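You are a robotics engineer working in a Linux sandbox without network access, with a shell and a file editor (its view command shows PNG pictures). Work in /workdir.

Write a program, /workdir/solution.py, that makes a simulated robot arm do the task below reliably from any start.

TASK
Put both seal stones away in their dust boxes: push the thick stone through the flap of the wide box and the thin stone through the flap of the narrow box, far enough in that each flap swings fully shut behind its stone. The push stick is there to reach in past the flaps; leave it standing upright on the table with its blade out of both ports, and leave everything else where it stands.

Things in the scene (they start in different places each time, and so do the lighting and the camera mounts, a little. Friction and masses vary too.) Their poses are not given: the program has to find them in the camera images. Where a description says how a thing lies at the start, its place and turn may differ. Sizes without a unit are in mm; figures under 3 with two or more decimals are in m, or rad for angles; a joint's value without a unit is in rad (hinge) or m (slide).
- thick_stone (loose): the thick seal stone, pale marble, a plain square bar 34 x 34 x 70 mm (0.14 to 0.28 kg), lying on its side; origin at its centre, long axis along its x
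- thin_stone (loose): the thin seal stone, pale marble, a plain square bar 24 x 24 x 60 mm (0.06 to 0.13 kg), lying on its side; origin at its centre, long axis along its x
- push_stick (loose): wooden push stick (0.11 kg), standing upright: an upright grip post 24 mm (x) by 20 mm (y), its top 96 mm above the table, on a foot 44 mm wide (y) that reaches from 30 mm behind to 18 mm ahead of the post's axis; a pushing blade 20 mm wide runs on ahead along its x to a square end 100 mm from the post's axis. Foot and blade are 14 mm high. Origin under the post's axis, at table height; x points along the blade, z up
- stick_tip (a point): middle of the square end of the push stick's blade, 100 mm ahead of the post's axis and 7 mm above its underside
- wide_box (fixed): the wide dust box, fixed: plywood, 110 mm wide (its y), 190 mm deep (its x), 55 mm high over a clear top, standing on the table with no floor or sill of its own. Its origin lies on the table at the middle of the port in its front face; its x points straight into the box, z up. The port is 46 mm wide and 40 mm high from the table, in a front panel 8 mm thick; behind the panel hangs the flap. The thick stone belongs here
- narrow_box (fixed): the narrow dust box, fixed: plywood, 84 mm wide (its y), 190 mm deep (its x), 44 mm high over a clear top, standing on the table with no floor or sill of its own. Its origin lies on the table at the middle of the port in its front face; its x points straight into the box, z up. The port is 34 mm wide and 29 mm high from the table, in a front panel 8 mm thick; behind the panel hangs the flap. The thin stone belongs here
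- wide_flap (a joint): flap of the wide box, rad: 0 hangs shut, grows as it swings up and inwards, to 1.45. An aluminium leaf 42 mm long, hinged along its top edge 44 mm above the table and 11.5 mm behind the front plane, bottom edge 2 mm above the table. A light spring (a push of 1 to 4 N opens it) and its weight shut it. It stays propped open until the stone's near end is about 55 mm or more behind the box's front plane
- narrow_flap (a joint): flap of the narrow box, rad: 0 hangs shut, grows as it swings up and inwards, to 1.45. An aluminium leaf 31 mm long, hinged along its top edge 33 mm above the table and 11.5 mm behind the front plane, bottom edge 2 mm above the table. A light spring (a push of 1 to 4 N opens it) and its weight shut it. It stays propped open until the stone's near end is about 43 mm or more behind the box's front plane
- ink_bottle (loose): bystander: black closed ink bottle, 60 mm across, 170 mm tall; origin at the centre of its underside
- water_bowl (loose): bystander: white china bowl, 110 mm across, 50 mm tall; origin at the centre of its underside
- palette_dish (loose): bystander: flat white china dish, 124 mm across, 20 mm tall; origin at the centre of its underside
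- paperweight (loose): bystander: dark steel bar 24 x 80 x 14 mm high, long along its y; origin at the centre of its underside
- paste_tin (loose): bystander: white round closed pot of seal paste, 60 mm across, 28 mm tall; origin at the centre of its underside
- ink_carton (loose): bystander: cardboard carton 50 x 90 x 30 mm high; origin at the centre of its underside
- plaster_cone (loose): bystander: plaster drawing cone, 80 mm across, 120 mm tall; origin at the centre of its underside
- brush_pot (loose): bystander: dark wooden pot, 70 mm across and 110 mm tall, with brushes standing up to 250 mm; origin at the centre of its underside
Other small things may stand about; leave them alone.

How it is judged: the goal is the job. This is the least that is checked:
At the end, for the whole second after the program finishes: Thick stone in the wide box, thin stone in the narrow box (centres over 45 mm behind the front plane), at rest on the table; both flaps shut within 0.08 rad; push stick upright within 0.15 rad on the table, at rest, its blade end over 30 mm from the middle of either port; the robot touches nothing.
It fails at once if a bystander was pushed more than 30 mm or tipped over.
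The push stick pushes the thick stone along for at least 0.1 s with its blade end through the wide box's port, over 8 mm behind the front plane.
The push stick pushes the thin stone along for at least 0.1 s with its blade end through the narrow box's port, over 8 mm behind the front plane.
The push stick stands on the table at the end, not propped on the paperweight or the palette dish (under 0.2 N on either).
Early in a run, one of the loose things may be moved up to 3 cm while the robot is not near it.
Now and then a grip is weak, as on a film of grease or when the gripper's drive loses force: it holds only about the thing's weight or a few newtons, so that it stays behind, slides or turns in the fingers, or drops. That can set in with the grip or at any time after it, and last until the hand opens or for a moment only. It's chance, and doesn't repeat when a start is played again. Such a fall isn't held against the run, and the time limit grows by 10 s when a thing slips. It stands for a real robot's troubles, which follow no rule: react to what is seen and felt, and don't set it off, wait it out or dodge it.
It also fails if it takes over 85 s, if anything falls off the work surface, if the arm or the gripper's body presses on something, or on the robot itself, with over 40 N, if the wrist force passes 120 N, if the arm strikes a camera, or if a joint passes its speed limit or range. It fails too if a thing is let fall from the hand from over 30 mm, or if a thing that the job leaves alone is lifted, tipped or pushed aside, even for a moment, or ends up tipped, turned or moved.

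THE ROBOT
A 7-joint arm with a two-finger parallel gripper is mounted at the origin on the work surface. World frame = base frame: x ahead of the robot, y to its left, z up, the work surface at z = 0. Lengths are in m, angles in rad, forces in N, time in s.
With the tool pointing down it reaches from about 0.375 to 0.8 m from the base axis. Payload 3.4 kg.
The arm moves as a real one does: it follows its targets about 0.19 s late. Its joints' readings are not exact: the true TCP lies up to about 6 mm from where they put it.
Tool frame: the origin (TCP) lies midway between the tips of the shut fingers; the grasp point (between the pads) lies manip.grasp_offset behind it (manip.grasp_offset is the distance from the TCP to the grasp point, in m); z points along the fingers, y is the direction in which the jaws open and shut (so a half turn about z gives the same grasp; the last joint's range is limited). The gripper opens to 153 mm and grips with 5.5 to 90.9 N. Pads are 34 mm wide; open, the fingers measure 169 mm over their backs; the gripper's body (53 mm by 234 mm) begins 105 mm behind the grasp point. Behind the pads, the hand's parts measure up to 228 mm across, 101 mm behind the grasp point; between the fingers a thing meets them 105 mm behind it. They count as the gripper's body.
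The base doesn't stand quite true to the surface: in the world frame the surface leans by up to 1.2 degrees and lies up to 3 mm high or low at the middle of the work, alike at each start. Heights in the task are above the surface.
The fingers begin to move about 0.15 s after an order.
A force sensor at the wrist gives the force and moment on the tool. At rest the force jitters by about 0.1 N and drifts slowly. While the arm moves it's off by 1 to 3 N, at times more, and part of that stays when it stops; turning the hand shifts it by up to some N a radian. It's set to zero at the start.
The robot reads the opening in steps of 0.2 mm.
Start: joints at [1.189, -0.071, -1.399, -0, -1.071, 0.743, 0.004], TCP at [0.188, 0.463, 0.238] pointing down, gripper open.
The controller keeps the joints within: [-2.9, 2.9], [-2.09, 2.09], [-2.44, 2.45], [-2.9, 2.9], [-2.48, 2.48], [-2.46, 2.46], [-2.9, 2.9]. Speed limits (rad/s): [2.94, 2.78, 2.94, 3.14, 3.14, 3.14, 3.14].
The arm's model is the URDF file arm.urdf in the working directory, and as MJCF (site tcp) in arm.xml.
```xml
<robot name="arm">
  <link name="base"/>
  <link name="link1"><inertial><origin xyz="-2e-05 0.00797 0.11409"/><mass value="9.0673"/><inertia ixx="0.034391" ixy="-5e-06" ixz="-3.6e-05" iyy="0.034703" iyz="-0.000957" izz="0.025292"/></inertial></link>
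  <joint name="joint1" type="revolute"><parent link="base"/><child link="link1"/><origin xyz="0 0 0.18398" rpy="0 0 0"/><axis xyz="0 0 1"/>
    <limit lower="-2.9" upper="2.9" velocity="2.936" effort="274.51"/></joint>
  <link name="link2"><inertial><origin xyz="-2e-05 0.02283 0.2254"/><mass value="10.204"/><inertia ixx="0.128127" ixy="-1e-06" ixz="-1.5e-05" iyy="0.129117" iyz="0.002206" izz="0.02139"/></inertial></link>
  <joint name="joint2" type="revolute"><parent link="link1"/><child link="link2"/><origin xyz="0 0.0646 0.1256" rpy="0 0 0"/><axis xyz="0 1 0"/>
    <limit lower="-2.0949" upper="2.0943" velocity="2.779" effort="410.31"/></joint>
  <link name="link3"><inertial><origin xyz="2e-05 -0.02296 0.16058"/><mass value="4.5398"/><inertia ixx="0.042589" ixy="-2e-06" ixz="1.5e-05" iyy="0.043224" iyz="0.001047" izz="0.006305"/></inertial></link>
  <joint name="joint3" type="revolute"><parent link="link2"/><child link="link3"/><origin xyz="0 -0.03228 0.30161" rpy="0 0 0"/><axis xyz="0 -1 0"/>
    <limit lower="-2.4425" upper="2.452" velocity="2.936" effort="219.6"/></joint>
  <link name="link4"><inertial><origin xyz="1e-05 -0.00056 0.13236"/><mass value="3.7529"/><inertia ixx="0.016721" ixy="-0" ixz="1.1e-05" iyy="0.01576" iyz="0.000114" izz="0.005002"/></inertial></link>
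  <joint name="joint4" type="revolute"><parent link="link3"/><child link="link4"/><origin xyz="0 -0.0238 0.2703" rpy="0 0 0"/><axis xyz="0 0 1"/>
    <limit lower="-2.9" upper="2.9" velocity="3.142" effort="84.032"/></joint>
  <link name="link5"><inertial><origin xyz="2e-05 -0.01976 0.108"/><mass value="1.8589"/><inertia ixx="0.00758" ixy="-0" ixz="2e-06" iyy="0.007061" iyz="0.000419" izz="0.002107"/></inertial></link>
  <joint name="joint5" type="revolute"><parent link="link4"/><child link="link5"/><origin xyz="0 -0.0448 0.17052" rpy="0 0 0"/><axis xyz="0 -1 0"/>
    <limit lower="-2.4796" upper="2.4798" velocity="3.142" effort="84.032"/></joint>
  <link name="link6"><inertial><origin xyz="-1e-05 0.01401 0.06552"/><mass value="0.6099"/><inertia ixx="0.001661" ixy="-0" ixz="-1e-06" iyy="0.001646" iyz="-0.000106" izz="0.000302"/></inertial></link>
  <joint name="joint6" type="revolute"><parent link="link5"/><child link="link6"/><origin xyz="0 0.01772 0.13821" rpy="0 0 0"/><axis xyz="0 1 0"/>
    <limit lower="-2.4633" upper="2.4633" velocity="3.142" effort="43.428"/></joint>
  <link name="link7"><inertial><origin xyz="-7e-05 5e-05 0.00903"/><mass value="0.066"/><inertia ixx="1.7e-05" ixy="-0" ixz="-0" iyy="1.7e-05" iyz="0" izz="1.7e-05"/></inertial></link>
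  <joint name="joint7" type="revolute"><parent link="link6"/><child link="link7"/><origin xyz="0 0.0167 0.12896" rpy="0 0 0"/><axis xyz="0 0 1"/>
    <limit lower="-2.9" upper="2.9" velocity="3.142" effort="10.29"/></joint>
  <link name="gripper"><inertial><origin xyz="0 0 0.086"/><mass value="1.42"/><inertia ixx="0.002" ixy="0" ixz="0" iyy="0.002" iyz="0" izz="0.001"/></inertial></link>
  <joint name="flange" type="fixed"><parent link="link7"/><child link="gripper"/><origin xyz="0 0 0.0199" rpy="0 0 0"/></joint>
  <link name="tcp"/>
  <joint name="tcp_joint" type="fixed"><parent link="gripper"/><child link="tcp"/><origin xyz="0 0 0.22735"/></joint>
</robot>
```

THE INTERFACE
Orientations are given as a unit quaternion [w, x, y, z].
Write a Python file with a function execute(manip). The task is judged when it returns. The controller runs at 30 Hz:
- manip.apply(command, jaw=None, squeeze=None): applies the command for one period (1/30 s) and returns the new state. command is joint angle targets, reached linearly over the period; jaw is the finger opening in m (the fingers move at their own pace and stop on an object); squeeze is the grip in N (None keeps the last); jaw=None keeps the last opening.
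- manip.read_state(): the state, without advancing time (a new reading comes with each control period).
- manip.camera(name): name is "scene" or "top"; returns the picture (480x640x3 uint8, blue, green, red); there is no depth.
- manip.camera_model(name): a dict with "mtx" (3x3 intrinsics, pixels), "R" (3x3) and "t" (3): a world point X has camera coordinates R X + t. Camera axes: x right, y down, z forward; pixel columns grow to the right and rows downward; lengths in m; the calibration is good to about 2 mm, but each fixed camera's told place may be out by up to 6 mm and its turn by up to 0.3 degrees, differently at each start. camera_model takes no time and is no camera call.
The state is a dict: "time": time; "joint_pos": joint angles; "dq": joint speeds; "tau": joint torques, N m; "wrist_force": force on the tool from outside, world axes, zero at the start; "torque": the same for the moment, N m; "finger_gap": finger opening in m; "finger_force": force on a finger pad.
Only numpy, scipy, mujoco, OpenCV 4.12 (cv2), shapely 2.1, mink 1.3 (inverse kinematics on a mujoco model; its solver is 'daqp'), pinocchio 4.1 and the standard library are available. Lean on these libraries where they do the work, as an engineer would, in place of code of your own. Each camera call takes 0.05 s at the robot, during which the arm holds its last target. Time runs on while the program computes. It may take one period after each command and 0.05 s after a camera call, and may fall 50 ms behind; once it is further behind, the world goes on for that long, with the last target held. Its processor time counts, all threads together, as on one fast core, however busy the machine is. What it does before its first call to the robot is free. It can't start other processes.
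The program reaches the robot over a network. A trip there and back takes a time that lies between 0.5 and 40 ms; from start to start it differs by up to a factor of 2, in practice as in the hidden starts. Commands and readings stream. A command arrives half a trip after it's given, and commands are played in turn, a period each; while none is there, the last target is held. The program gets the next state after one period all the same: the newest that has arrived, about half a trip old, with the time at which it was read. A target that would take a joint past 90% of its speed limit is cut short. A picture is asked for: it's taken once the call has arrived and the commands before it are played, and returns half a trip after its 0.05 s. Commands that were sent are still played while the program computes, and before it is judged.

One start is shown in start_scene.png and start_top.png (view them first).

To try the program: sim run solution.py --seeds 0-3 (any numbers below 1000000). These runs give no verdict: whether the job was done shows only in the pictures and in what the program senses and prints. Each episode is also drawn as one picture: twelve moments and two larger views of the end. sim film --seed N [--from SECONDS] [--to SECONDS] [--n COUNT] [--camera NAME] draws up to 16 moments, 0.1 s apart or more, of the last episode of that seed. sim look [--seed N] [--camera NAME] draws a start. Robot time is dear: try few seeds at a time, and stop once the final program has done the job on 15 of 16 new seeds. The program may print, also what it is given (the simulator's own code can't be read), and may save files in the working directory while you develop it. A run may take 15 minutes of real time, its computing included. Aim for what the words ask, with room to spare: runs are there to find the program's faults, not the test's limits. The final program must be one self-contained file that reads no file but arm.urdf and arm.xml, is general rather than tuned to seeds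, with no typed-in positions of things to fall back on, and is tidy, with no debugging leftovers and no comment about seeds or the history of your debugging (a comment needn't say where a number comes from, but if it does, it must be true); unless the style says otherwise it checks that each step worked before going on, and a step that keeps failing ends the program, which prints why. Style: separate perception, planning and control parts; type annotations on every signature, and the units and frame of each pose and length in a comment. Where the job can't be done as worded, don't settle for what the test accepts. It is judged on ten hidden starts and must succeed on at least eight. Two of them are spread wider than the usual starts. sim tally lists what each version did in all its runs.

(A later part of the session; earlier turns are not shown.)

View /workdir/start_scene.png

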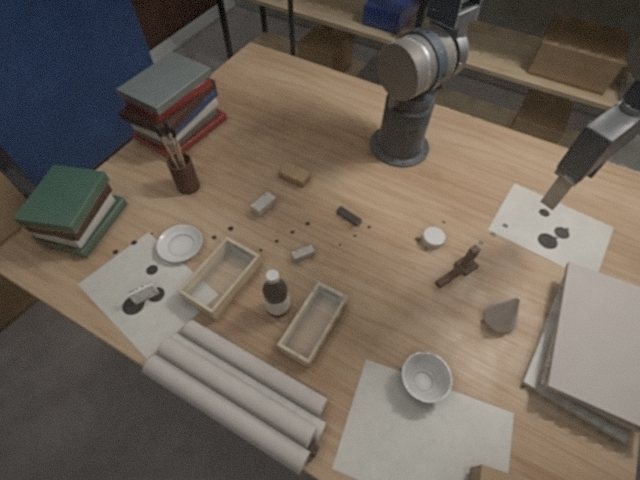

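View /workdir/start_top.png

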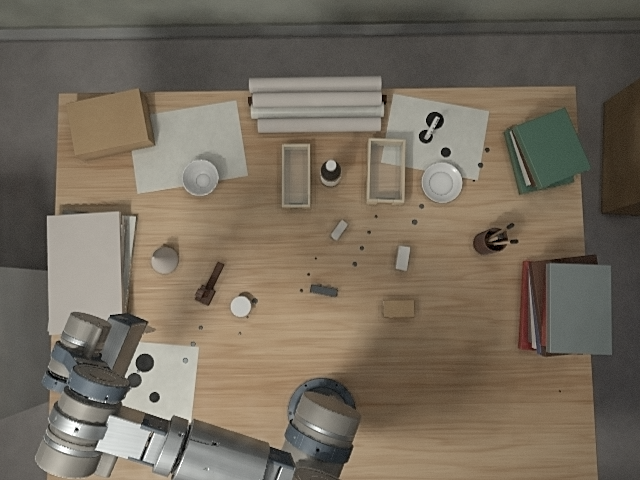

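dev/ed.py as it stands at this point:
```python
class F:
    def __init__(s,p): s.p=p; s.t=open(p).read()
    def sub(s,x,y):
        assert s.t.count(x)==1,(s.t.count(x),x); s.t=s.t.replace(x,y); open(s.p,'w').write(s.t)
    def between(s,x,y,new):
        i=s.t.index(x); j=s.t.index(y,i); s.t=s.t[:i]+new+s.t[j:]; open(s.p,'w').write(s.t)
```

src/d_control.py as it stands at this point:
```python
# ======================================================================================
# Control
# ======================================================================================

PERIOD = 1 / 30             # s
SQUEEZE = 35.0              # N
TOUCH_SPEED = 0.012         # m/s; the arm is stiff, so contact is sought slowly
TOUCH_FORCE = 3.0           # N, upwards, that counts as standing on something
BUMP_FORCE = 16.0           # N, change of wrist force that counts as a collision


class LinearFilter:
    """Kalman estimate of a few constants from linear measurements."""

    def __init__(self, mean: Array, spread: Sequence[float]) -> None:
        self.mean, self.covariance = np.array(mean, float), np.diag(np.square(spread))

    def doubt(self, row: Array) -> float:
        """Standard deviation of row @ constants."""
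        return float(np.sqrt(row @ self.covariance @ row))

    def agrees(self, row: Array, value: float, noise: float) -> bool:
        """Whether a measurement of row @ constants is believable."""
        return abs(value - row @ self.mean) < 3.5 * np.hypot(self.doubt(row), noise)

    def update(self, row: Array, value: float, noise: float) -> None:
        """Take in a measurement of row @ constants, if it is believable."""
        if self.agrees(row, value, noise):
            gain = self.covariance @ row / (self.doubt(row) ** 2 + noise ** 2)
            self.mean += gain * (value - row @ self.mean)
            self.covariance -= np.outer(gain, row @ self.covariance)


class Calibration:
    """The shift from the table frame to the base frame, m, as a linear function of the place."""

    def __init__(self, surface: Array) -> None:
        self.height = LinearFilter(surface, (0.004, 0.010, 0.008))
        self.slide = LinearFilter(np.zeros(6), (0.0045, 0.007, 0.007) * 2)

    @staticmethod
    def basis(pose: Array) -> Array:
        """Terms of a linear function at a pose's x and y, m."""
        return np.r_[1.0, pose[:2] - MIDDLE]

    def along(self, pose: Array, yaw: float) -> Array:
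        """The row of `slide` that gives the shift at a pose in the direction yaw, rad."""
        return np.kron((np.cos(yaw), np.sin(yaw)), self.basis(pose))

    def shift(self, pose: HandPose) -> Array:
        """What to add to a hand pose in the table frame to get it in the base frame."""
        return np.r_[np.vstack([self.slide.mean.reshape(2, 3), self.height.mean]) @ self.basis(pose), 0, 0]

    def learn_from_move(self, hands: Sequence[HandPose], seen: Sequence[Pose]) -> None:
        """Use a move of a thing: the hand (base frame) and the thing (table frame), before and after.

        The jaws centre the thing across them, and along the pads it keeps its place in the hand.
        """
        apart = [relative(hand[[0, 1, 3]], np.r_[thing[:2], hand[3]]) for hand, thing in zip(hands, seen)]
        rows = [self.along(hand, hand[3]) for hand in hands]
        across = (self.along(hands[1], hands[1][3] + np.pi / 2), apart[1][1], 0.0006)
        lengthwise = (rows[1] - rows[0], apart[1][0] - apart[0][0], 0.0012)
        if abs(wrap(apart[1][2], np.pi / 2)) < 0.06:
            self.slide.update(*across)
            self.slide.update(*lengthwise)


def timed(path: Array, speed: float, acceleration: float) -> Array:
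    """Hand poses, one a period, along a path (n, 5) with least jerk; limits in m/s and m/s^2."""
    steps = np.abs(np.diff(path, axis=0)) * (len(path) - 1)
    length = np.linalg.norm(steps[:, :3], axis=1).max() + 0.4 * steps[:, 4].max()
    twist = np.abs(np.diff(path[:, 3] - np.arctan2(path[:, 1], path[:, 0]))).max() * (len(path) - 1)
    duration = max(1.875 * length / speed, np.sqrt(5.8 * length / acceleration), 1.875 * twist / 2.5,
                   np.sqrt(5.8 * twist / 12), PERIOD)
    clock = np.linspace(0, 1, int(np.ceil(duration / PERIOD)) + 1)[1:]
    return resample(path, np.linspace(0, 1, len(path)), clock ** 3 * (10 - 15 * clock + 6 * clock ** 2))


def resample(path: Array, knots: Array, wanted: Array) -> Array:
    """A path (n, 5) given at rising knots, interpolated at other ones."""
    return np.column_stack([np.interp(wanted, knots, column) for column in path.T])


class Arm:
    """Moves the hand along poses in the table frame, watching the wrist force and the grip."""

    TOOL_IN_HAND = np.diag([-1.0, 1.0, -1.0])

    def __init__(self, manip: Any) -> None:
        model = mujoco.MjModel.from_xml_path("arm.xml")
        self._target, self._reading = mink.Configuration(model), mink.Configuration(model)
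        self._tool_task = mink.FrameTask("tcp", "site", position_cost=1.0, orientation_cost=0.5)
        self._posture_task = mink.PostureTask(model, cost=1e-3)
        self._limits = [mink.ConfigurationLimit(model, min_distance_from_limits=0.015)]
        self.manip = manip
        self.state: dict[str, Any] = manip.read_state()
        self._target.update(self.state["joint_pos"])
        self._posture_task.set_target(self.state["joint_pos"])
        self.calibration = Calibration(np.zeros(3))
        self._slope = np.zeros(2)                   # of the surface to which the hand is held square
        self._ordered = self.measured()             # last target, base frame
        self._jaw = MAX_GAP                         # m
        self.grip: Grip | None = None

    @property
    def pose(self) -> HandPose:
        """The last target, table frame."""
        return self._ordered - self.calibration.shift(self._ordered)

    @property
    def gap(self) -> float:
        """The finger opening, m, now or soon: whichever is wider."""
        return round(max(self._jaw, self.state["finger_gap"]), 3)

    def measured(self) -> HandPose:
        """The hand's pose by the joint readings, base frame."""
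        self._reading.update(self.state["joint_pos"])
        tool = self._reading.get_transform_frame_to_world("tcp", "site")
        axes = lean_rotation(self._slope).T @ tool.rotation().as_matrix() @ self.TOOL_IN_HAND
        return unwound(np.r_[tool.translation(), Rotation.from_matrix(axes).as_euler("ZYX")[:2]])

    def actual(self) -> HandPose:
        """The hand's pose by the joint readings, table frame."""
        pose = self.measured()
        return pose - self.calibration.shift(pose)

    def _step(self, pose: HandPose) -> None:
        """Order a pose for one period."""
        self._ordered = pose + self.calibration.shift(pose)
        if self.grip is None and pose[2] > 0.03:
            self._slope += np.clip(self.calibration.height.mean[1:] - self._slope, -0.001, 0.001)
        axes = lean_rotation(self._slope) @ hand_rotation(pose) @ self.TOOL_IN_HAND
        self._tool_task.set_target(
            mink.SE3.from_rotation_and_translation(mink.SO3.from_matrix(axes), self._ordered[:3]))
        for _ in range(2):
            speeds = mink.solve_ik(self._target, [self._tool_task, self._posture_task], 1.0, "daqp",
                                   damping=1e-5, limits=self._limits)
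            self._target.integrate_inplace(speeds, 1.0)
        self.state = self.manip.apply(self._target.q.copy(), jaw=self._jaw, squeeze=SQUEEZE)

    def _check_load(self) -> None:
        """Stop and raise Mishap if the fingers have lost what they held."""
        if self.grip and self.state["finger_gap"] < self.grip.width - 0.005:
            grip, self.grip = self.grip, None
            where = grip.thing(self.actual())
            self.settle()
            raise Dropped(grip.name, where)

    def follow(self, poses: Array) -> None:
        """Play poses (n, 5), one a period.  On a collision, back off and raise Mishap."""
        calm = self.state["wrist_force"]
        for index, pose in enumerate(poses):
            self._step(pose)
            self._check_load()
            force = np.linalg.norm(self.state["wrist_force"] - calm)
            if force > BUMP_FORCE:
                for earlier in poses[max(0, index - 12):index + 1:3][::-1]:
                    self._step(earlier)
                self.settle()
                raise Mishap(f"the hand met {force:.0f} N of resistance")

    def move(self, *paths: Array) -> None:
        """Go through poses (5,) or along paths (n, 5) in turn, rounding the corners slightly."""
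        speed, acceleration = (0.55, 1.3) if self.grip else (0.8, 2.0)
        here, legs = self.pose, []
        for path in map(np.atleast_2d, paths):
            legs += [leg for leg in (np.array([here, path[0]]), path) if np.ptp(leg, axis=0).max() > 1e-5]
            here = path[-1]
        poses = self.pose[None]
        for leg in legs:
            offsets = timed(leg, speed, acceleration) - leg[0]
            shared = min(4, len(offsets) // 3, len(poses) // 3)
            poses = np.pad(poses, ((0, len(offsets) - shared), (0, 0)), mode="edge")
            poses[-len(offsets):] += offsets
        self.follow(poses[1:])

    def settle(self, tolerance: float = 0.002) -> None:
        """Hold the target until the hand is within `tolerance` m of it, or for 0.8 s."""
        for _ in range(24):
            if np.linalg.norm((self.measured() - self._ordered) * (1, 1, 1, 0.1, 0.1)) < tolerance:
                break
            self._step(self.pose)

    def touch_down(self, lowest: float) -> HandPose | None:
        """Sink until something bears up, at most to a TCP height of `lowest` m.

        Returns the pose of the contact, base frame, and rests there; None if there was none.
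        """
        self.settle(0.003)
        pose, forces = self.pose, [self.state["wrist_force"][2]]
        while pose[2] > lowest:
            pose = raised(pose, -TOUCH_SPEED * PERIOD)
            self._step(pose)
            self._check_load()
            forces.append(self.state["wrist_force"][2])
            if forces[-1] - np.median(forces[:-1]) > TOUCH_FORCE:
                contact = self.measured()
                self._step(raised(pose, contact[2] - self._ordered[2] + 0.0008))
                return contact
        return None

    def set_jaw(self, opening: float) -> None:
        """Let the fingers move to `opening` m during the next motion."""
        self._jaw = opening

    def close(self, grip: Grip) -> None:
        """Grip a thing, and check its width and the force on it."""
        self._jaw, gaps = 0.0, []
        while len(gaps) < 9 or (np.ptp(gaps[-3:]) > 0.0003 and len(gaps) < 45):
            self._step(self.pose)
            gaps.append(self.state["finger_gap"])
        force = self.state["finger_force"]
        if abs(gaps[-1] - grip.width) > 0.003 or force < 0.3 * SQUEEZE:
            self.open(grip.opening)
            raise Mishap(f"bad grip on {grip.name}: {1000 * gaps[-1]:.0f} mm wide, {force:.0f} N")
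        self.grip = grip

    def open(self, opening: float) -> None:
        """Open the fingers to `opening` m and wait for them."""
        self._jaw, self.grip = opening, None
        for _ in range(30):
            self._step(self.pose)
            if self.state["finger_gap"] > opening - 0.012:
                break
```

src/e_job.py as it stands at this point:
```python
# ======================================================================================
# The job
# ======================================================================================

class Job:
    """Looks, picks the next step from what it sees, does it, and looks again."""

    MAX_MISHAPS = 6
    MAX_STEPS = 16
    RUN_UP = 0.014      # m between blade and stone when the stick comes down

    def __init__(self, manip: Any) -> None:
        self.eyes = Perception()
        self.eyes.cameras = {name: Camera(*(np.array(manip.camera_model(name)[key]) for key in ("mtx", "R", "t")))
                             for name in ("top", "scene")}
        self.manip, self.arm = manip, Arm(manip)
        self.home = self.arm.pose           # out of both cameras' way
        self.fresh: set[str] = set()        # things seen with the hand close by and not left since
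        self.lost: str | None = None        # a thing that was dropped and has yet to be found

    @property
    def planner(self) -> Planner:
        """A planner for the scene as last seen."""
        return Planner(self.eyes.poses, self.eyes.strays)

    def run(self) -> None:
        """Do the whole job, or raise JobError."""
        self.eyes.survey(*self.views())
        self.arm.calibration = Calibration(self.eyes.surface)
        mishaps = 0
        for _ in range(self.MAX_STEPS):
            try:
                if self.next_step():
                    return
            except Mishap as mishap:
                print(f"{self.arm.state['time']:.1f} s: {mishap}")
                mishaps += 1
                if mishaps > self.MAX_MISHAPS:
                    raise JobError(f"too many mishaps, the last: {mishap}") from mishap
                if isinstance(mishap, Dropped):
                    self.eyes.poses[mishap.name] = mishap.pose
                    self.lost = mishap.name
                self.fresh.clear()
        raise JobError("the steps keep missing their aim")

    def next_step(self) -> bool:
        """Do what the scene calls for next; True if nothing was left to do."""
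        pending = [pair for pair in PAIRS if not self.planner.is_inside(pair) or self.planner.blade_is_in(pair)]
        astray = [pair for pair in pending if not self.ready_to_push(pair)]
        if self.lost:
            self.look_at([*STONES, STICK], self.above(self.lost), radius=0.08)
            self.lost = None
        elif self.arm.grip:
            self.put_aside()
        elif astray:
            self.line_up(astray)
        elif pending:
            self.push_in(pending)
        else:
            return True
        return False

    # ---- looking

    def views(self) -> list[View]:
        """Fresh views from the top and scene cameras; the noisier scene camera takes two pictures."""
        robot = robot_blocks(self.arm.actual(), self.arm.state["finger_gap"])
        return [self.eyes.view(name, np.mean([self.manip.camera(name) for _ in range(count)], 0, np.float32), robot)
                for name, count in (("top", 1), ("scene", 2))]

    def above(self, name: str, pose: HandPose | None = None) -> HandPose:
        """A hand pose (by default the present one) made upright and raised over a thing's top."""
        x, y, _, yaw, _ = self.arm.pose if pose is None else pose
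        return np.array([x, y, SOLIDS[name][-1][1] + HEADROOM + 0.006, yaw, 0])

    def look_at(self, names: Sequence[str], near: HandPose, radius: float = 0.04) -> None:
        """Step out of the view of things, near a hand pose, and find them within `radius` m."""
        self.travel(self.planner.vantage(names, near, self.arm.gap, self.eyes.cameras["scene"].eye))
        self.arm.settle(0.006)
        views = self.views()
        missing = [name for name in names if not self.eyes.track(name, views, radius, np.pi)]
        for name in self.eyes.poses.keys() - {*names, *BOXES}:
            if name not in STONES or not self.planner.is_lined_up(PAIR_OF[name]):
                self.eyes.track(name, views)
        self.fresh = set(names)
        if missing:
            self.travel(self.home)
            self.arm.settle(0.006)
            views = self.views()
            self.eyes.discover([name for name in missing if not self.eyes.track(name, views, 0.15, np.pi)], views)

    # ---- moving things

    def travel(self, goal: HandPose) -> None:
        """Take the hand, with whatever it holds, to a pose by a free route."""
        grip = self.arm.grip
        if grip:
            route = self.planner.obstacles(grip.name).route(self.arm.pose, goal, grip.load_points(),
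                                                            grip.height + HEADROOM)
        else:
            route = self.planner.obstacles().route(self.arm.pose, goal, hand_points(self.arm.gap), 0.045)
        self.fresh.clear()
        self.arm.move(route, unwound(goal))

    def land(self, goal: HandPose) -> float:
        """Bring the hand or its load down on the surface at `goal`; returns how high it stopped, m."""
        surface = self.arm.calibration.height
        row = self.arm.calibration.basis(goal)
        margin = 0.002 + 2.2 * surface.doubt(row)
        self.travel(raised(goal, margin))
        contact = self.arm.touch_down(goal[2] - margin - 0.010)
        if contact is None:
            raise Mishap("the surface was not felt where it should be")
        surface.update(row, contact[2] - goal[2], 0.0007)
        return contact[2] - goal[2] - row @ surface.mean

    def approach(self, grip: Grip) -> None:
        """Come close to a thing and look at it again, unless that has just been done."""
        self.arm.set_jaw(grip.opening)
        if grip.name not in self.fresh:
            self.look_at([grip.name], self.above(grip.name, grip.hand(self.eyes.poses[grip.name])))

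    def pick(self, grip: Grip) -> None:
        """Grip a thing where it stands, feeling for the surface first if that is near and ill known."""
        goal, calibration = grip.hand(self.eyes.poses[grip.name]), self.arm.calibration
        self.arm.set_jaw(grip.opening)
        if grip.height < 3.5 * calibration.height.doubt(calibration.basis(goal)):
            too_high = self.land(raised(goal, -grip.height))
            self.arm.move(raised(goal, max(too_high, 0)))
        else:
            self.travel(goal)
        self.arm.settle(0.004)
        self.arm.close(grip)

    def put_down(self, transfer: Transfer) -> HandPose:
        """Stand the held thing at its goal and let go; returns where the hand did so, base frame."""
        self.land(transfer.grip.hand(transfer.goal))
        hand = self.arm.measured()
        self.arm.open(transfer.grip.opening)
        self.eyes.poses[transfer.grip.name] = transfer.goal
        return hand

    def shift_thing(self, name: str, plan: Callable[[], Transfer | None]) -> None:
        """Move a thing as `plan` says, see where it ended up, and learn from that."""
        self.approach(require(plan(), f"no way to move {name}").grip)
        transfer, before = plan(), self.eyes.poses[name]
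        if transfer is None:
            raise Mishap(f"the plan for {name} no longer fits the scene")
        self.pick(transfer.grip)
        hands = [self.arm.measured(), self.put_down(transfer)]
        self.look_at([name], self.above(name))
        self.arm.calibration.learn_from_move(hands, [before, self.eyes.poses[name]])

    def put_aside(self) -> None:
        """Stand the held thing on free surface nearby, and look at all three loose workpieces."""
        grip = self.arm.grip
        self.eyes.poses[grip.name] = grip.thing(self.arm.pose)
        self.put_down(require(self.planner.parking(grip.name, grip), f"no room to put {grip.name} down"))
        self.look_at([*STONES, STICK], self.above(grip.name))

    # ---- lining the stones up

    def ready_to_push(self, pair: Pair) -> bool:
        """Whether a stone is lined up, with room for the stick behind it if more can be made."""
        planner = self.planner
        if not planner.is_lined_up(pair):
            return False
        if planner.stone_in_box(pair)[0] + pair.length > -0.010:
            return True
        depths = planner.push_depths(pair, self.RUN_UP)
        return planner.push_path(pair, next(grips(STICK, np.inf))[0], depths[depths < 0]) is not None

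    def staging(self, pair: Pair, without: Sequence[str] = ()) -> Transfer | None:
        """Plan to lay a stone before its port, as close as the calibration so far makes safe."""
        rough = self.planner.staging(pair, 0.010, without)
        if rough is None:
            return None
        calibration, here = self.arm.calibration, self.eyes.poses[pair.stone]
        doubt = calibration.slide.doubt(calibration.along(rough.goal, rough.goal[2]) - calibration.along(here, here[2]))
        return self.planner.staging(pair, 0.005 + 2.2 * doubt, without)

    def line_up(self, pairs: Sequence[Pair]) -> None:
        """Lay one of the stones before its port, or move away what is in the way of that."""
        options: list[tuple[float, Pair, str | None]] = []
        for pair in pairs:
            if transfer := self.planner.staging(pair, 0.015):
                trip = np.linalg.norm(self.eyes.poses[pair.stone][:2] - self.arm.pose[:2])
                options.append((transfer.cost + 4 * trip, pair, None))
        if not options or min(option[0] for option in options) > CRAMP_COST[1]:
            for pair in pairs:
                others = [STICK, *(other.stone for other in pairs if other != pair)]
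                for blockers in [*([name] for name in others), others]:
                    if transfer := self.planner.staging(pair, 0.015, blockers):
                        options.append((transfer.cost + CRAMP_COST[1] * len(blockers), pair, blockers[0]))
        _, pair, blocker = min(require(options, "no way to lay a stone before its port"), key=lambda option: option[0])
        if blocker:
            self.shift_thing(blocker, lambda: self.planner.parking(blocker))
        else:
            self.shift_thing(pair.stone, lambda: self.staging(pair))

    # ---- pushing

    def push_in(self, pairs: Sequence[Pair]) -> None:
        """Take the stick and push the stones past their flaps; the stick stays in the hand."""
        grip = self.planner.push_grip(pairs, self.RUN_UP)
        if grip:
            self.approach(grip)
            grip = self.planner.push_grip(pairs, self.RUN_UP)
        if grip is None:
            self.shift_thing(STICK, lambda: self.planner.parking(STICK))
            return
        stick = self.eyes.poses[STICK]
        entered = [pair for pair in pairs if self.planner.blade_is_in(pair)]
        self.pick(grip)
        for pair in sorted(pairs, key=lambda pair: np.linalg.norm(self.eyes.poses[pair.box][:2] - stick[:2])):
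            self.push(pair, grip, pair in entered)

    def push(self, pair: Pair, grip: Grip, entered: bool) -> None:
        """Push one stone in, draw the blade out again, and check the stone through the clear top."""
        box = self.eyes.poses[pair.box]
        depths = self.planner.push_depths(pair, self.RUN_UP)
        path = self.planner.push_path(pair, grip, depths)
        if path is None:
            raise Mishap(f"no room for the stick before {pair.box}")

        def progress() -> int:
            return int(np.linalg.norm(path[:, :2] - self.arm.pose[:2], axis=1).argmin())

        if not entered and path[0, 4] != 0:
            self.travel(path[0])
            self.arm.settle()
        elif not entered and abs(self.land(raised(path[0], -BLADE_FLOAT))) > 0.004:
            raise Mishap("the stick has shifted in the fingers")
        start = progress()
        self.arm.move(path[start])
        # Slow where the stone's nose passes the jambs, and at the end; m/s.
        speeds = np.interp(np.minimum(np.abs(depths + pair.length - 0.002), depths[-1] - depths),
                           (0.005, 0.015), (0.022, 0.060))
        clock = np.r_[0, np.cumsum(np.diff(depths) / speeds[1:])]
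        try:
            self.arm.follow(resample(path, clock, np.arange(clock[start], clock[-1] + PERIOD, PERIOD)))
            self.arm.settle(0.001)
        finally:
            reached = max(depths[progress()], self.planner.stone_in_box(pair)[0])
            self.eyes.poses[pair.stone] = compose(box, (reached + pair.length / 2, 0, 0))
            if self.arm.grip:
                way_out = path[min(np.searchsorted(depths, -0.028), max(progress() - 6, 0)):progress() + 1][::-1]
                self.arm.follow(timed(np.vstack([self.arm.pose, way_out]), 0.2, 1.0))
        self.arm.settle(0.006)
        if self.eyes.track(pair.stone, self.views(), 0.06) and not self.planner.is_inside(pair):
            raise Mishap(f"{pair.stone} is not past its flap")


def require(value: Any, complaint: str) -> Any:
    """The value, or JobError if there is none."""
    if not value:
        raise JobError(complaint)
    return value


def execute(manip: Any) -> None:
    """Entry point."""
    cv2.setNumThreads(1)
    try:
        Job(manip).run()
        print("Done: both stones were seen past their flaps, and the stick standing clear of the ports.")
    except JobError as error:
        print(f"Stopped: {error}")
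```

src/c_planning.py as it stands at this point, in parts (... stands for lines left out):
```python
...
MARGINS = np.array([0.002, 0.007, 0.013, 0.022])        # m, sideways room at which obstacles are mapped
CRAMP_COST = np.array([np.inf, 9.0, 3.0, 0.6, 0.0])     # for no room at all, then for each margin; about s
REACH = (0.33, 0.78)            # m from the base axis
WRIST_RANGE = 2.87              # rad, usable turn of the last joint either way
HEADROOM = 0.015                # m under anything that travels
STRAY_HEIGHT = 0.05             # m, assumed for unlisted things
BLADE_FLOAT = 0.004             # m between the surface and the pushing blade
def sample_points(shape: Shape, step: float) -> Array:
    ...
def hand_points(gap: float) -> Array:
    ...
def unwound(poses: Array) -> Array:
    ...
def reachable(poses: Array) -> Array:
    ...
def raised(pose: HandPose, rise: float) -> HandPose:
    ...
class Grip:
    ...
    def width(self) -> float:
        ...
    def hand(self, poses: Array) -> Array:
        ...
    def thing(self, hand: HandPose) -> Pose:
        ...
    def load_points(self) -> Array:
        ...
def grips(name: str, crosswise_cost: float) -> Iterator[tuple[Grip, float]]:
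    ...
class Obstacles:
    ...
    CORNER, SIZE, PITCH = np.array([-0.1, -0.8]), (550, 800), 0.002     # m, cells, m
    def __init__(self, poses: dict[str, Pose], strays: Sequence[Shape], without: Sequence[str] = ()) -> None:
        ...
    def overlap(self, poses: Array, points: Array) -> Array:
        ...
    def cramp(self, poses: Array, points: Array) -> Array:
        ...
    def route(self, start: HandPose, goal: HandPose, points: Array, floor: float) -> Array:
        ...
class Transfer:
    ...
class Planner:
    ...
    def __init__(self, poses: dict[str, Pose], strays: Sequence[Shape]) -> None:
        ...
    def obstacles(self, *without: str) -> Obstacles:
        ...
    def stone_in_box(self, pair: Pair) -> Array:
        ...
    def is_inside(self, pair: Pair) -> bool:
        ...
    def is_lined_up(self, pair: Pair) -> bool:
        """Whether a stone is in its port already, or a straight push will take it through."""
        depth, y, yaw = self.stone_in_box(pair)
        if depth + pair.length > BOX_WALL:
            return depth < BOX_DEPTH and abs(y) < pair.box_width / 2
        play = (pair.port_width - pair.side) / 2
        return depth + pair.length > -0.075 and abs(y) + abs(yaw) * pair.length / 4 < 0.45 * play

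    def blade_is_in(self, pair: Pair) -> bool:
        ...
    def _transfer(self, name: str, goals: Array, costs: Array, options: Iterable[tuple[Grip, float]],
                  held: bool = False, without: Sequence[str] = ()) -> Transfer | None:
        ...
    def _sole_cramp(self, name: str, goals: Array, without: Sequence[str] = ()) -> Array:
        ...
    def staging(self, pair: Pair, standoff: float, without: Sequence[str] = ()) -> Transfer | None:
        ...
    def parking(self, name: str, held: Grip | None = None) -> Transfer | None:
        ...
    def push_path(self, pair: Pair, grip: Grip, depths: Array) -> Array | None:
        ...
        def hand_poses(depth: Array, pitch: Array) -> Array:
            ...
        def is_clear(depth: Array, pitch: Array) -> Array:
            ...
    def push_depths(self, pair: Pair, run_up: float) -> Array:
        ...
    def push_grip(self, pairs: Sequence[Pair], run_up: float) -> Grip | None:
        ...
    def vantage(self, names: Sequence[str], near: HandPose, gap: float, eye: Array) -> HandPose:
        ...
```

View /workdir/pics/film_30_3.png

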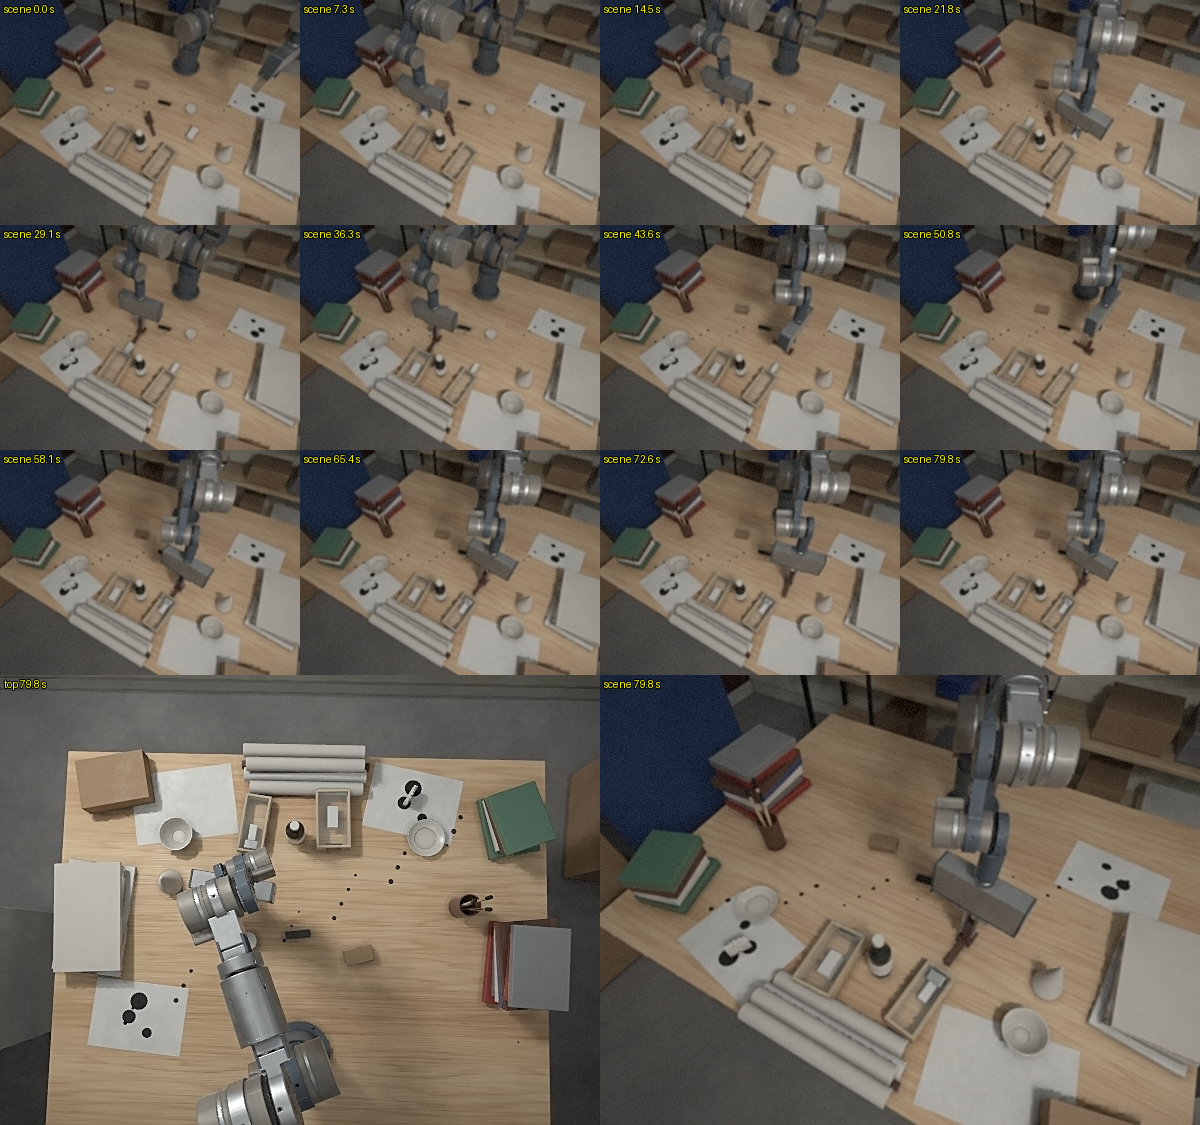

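```bash
cd /workdir; python - <<'E'
import sys; sys.path.insert(0,'dev')
from ed import F
d=F('src/d_control.py'); e=F('src/e_job.py')
d.between("    def shift(","    def learn_from_move",'''    def to_base(self, pose: HandPose) -> HandPose:
        """A hand pose from the table frame to the base frame."""
        return pose + np.r_[np.vstack([self.slide.mean.reshape(2, 3), self.height.mean]) @ self.basis(pose), 0, 0]

    def to_table(self, pose: HandPose) -> HandPose:
        """A hand pose from the base frame to the table frame."""
        guess = pose
        for _ in range(4):
            guess = guess + pose - self.to_base(guess)
        return guess

''')
d.sub("return self._ordered - self.calibration.shift(self._ordered)","return self.calibration.to_table(self._ordered)")
d.sub('''        pose = self.measured()
        return pose - self.calibration.shift(pose)''',"        return self.calibration.to_table(self.measured())")
d.sub("pose + self.calibration.shift(pose)","self.calibration.to_base(pose)")
d.between("    steps = np.abs(np.diff(path","\n\ndef resample",'''    steps = np.diff(path, axis=0)
    lengths = np.linalg.norm(steps[:, :3], axis=1) + 0.4 * np.abs(steps[:, 4])
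    twists = np.abs(np.diff(path[:, 3] - np.arctan2(path[:, 1], path[:, 0])))      # of the last joint, rad
    shares = np.hypot(lengths, 0.25 * twists) + 1e-9
    shares /= shares.sum()
    length, twist = (lengths / shares).max(), (twists / shares).max()
    duration = max(1.875 * length / speed, np.sqrt(5.8 * length / acceleration),
                   1.875 * twist / TWIST_SPEED, np.sqrt(5.8 * twist / TWIST_ACCELERATION), PERIOD)
    clock = np.linspace(0, 1, int(np.ceil(duration / PERIOD)) + 1)[1:]
    return resample(path, np.r_[0, np.cumsum(shares)], clock ** 3 * (10 - 15 * clock + 6 * clock ** 2))
''')
d.sub("TOUCH_SPEED = ","TWIST_SPEED, TWIST_ACCELERATION = 2.4, 10.0     # rad/s and rad/s^2, last joint\nTOUCH_SPEED = ")
d.sub("(0.55, 1.3) if self.grip else (0.8, 2.0)","(0.45, 0.8) if self.grip else (0.7, 1.3)")
d.sub('''                self._step(raised(pose, contact[2] - self._ordered[2] + 0.0008))
''','''                eased = raised(pose, contact[2] - self._ordered[2] + 0.0008)
                for _ in range(6):
                    self._step(eased)
''')
d.sub("        self.grip: Grip | None = None\n","        self.grip: Grip | None = None\n        self.gripped_at = self._ordered             # where the last grip closed, base frame\n")
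d.sub("        self.grip = grip\n","        self.grip, self.gripped_at = grip, self.measured()\n")
e.between("    def land(","    def approach",'''    def land(self, goal: HandPose) -> float:
        """Bring the fingers or their load down on the surface at `goal`, and learn its height there.

        Returns how far above `goal` the contact was, m, by the calibration as updated.
        """
        calibration, grip, origin = self.arm.calibration, self.arm.grip, self.arm.gripped_at
        # The fingers feel the surface's height; a load, how that differs from where it was taken.
        row = calibration.basis(goal) - (calibration.basis(origin) if grip else 0)
        datum = origin[2] if grip else 0.0
        expected = datum + row @ calibration.height.mean - calibration.to_base(goal)[2]
        margin = 0.004 + 2.2 * calibration.height.doubt(row)
        self.travel(raised(goal, expected + margin))
        contact = self.arm.touch_down(goal[2] + expected - margin - 0.010)
        if contact is None:
            raise Mishap("the surface was not felt where it should be")
        calibration.height.update(row, contact[2] - datum, 0.001 if grip else 0.0006)
        return calibration.to_table(contact)[2] - goal[2]

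''')
e.sub("hands = [self.arm.measured(), ","hands = [self.arm.gripped_at, ")
e.sub('''        elif not entered and abs(self.land(raised(path[0], -BLADE_FLOAT))) > 0.004:
            raise Mishap("the stick has shifted in the fingers")
''','''        elif not entered:
            too_high = self.land(raised(path[0], -BLADE_FLOAT))
            if abs(too_high) > 0.006:
                raise Mishap("the stick has shifted in the fingers")
            path = raised(path, too_high)
''')
e.sub("        self.arm.settle(0.004)\n        self.arm.close","        self.arm.settle(0.003)\n        self.arm.close")
F('src/c_planning.py').sub("0.45 * play","0.4 * play")
E
cat >> dev/tracing.py <<'E'
_wrap(Arm,'touch_down',lambda s,r,l:'%s from %s'%(r is not None and r[:3]*1e3,s.grip and s.gripped_at[:3]*1e3))
E
sh dev/mk; time sim run dev/traced.py --seeds 3,5,11
```

```text
seed 3: ran (52.43 s, 0.91 s of it while the program computed)
  peaks (forces smoothed over 0.04 s; joint_speed as a share of its limit): {'wrist_N': 22.45, 'joint_speed': 0.67}
  printed:
      0.0-  2.5 look_at thick_stone [-180.3  344.8  -10. ]
      3.5-  5.3 touch_down [501.9 243.1   0.9] from None
      2.5-  5.3 land 0.0 at [501.9 243. ] h [0.2 9.  2.9]
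      2.5-  6.2 pick thick_stone off 0 h 0.006 q 0 open 0.084 gap 34.0 F 35
      9.3- 10.6 touch_down [611.  -98.9   8.4] from [501.9 243.    6.8]
      6.2- 10.6 land 0.1 at [611.  -98.9] h [ 1.  11.2 -0.5]
     11.0- 12.1 look_at thick_stone [-83.4  -7.   -2.1]
      0.0- 12.1 shift_thing thick_stone slide [-0.1  1.4 -4.3  6.5  1.6 -0.9]
     12.1- 14.2 pick thick_stone off 0 h 0.006 q 0 open 0.084 gap 34.0 F 35
     14.9- 15.8 touch_down [617.1 -91.8   9. ] from [609.4 -99.2   8.9]
     14.2- 15.8 land 0.7 at [616.6 -98.7] h [ 1.  11.2 -0.5]
     16.2- 17.3 look_at thick_stone [-75.4   0.3  -0.8]
     12.1- 17.3 shift_thing thick_stone slide [-0.1  1.4 -4.4  6.4  1.4 -1. ]
     17.3- 18.9 look_at thin_stone [-139.1 -543.3  -57.3]
     20.1- 21.6 touch_down [ 457.4 -342.4   -0. ] from None
     18.9- 21.6 land -0.0 at [ 456.  -349.1] h [ 0.7 13.   0.4]
     18.9- 22.4 pick thin_stone off 0 h 0.006 q 0 open 0.074 gap 23.9 F 35
     26.4- 27.4 touch_down [595.1 186.3   8.7] from [ 457.4 -342.4    5.9]
     22.4- 27.4 land 0.4 at [595.8 180. ] h [ 0.8 14.8  0.7]
     27.9- 28.9 look_at thin_stone [-69.2   1.7   0.1]
     17.3- 28.9 shift_thing thin_stone slide [-4.2 -1.  -6.4  5.8  3.4 -2.7]
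     28.9- 30.4 look_at push_stick [536.2 -11.2  44.2]
     30.4- 32.4 pick push_stick off 0 h 0.04 q 0 open 0.070 gap 20.0 F 35
     34.0- 34.9 touch_down [463.8 -96.9  40.3] from [532.2  -5.2  41.6]
     32.4- 34.9 land 0.1 at [ 467.4 -102.9] h [ 0.8 15.2  0.7]
     32.4- 39.7 push thick_stone [68.  -1.2 -1.1] pitch 0
     42.0- 43.0 touch_down [451.8 204.3  40.3] from [532.2  -5.2  41.6]
     39.7- 43.0 land 0.1 at [457.2 199.2] h [ 0.8 15.6  0.6]
     39.7- 47.4 push thin_stone [56.9  1.  -0.9] pitch 0
     48.5- 49.5 touch_down [477.3 196.6  40.7] from [532.2  -5.2  41.6]
     47.4- 49.5 land 0.1 at [482.7 191.5] h [ 0.8 15.8  0.6]
     49.9- 50.9 look_at thick_stone [69.  -0.5 -1. ] thin_stone [56.8  1.  -0.8] push_stick [481.  189.1  -8.9]
    Done: both stones were seen past their flaps, and the stick standing clear of the ports.
    log 5964
seed 5: ran (89.99 s, 1.7 s of it while the program computed)
  peaks (forces smoothed over 0.04 s; joint_speed as a share of its limit): {'wrist_N': 22.57, 'joint_speed': 0.74}
  printed:
      0.0-  3.7 look_at thick_stone [-160.5 -149.6   84.5]
      4.6-  6.4 touch_down [ 372.1 -298.6   -1.2] from None
      3.7-  6.4 land -0.0 at [ 372.1 -298.6] h [-0.2  6.   0.6]
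      3.7-  7.3 pick thick_stone off 0 h 0.006 q 0 open 0.084 gap 34.0 F 35
      9.2- 10.2 touch_down [ 456.2 -156.     6.5] from [ 372.1 -298.6    4.8]
      7.3- 10.2 land 0.5 at [ 456.3 -156. ] h [0.9 8.9 3.4]
     10.6- 11.6 look_at thick_stone [-88.4  -1.1  -6.3]
      0.0- 11.6 shift_thing thick_stone slide [ 0.3 -0.  -0.1  0.9 -0.  -0.3]
     11.6- 13.6 pick thick_stone off 0 h 0.006 q 0 open 0.084 gap 36.1 F 32
     14.3- 15.2 touch_down [ 470.8 -156.2    6.7] from [ 458.  -156.3    6.5]
     13.6- 15.2 land 0.6 at [ 470.4 -157.3] h [0.9 8.9 3.4]
     15.6- 16.7 look_at thick_stone [-72.3  -1.6  -4.6]
     11.6- 16.7 shift_thing thick_stone slide [ 0.9 -1.3 -0.3  1.7  1.8 -0.3]
    19.0 s: bad grip on thick_stone: 38 mm wide, 31 N
     19.0- 20.0 look_at thick_stone [-72.2  -2.4 -13. ]
    22.2 s: bad grip on thick_stone: 37 mm wide, 31 N
     22.2- 23.2 look_at thick_stone [-72.7  -1.7  -4.1]
     23.2- 25.1 pick thick_stone off -0.009 h 0.006 q 0 open 0.084 gap 34.0 F 35
     26.6- 27.5 touch_down [ 462.6 -154.8    6.5] from [ 465.4 -156.2    6.5]
     25.1- 27.5 land 0.4 at [ 461.5 -156.5] h [0.9 8.9 3.4]
     27.9- 28.9 look_at thick_stone [-74.1  -0.9 -10.7]
     22.2- 28.9 shift_thing thick_stone slide [ 1.2 -1.3 -0.4  2.   1.8 -0.2]
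    31.1 s: bad grip on thick_stone: 37 mm wide, 31 N
     31.1- 32.1 look_at thick_stone [-74.8   0.9  -6.2]
     32.1- 34.0 pick thick_stone off -0.009 h 0.006 q 0 open 0.084 gap 35.0 F 34
     34.8- 35.6 touch_down [ 462.8 -154.5    6.5] from [ 463.9 -152.9    6.6]
     34.0- 35.6 land 0.5 at [ 461.5 -156.5] h [0.9 8.9 3.4]
     36.0- 37.0 look_at thick_stone [-74.   -1.4  -8.7]
     31.1- 37.0 shift_thing thick_stone slide [ 1.5 -1.3 -0.4  2.3  1.8  0. ]
     37.0- 39.0 pick thick_stone off -0.009 h 0.006 q 0 open 0.084 gap 35.7 F 33
     40.5- 41.4 touch_down [ 463.2 -154.3    6.6] from [ 464.9 -154.6    6.6]
     39.0- 41.4 land 0.5 at [ 461.5 -156.5] h [0.9 9.  3.4]
     41.8- 42.8 look_at thick_stone [-75.   -0.2  -0.4]
     37.0- 42.8 shift_thing thick_stone slide [ 1.5 -1.3 -0.4  2.3  1.8  0. ]
     42.8- 45.0 look_at thin_stone [-203.8  184.2   22.7]
     45.9- 47.5 touch_down [481.5 361.4   0.8] from None
     45.0- 47.5 land -0.0 at [480.1 359.1] h [0.5 9.8 1.5]
     45.0- 48.4 pick thin_stone off 0 h 0.006 q 1 open 0.110 gap 59.9 F 35
     50.1- 51.1 touch_down [540.7 163.1   7.6] from [481.5 361.4   6.8]
     48.4- 51.1 land 0.3 at [539.5 160.6] h [ 0.6 12.1  1. ]
     51.5- 52.5 look_at thin_stone [-105.1    0.6   -1.3]
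     42.8- 52.5 shift_thing thin_stone slide [-0.7 -3.4 -6.8  2.6  6.6  0.1]
     52.5- 54.1 look_at push_stick [474.2  87.7  -5.6]
     54.1- 57.9 pick push_stick off 0 h 0.04 q 2 open 0.070 gap 20.0 F 35
     58.8- 59.7 touch_down [443.1  89.9  39.9] from [473.   90.1  40.5]
     57.9- 59.7 land -0.2 at [444.2  87.7] h [ 0.7 12.4  1. ]
     60.1- 61.0 look_at push_stick [442.9  86.2  -5.9]
     52.5- 61.0 shift_thing push_stick slide [-0.9 -4.6 -3.6  3.4  6.7  5. ]
     61.0- 65.1 pick push_stick off 0 h 0.04 q 0 open 0.070 gap 20.0 F 35
     65.6- 66.5 touch_down [442.   89.7  39.9] from [442.   89.6  40. ]
     65.1- 66.5 land -0.1 at [442.9  86.2] h [ 0.7 12.4  1. ]
     66.9- 67.9 look_at push_stick [443.3  85.8  -6.6]
     61.0- 67.9 shift_thing push_stick slide [-0.9 -4.6 -3.2  3.5  6.6  5.6]
     67.9- 69.9 pick push_stick off 0 h 0.04 q 0 open 0.070 gap 20.0 F 35
     71.3- 72.3 touch_down [400.6 190.2  39.6] from [442.6  89.5  40.3]
     69.9- 72.3 land 0.0 at [401.7 186.3] h [ 0.7 12.9  0.9]
     69.9- 77.3 push thin_stone [56.   0.4 -0.7] pitch 0
     77.3- 84.9 push thick_stone [67.5 -2.3 -0.4] pitch 16
     86.1- 87.1 touch_down [ 384.1 -177.8   39.1] from [442.6  89.5  40.3]
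     84.9- 87.1 land 0.1 at [ 384.  -179.6] h [ 0.7 13.1  0.9]
     87.5- 88.5 look_at thick_stone [67.  -3.1 -0. ] thin_stone [56.7  0.3 -0.4] push_stick [ 383.1 -181.6  -40.7]
    Done: both stones were seen past their flaps, and the stick standing clear of the ports.
    log 2500
seed 11: ran (52.44 s, 0.93 s of it while the program computed)
  peaks (forces smoothed over 0.04 s; joint_speed as a share of its limit): {'wrist_N': 25.91, 'joint_speed': 0.74}
  printed:
      0.0-  3.0 look_at thin_stone [-105.7  174.1  -57.3]
      4.0-  5.6 touch_down [456.5 -58.6   0.4] from None
      3.0-  5.6 land 0.0 at [456.5 -58.6] h [0.5 0.  2. ]
      3.0-  6.5 pick thin_stone off 0 h 0.006 q 0 open 0.074 gap 23.9 F 35
      8.3-  9.4 touch_down [ 460.3 -235.4    6.5] from [456.5 -58.6   6.4]
      6.5-  9.4 land 0.1 at [ 460.4 -235.3] h [0.4 0.1 0.4]
      9.8- 10.8 look_at thin_stone [-85.7  -7.9  -1. ]
      0.0- 10.8 shift_thing thin_stone slide [ 6.4 -0.6 -5.7  6.8 -0.8  0.7]
     10.8- 12.8 pick thin_stone off 0 h 0.006 q 0 open 0.074 gap 23.9 F 35
     13.6- 14.5 touch_down [ 477.8 -230.3    7.1] from [ 456.8 -235.1    6.8]
     12.8- 14.5 land 0.8 at [ 470.  -236.8] h [0.4 0.5 0.4]
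     14.9- 15.9 look_at thin_stone [-64.5   0.    0.3]
     10.8- 15.9 shift_thing thin_stone slide [ 6.5 -1.1 -5.8  6.7 -0.9  0.7]
     15.9- 17.2 look_at thick_stone [ -76.5 -503.3  -69.4]
     17.2- 21.0 pick thick_stone off 0 h 0.006 q 2 open 0.084 gap 34.0 F 35
     24.4- 25.6 touch_down [444.5 236.4   8.9] from [ 361.2 -260.1    6.7]
     21.0- 25.6 land 1.6 at [439.2 229.5] h [0.7 2.9 3.4]
     26.0- 27.1 look_at thick_stone [-79.9   1.5  -0.6]
     15.9- 27.1 shift_thing thick_stone slide [  4.5  -0.9 -11.2   6.5   0.3  -0.5]
     27.1- 28.3 look_at push_stick [ 397.2  340.3 -180.8]
     28.3- 30.1 pick push_stick off 0 h 0.04 q 0 open 0.070 gap 20.0 F 35
     30.1- 38.9 push thick_stone [65.3  0.9 -0.3] pitch 22
     42.3- 43.2 touch_down [ 335.6 -208.6   42.3] from [398.2 346.7  41.8]
     38.9- 43.2 land 2.5 at [ 328.4 -215.1] h [0.6 3.3 0.9]
     38.9- 47.5 push thin_stone [57.6 -3.1 -0.3] pitch 5
     48.6- 49.6 touch_down [ 356.9 -216.4   42.2] from [398.2 346.7  41.8]
     47.5- 49.6 land 2.3 at [ 349.8 -223. ] h [0.6 4.7 0.1]
     50.0- 50.9 look_at thick_stone [65.8  1.1 -0.2] thin_stone [61.1 17.7  0.4] push_stick [ 350.6 -223.6   -9.7]
    Done: both stones were seen past their flaps, and the stick standing clear of the ports.
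    log 4707
seed 3 drawn, picture: /workdir/pics/film_33_3.png
seed 5 drawn, picture: /workdir/pics/film_33_5.png
seed 11 drawn, picture: /workdir/pics/film_33_11.png
3 run

real	2m0.344s
user	0m0.042s
sys	0m0.008s
```

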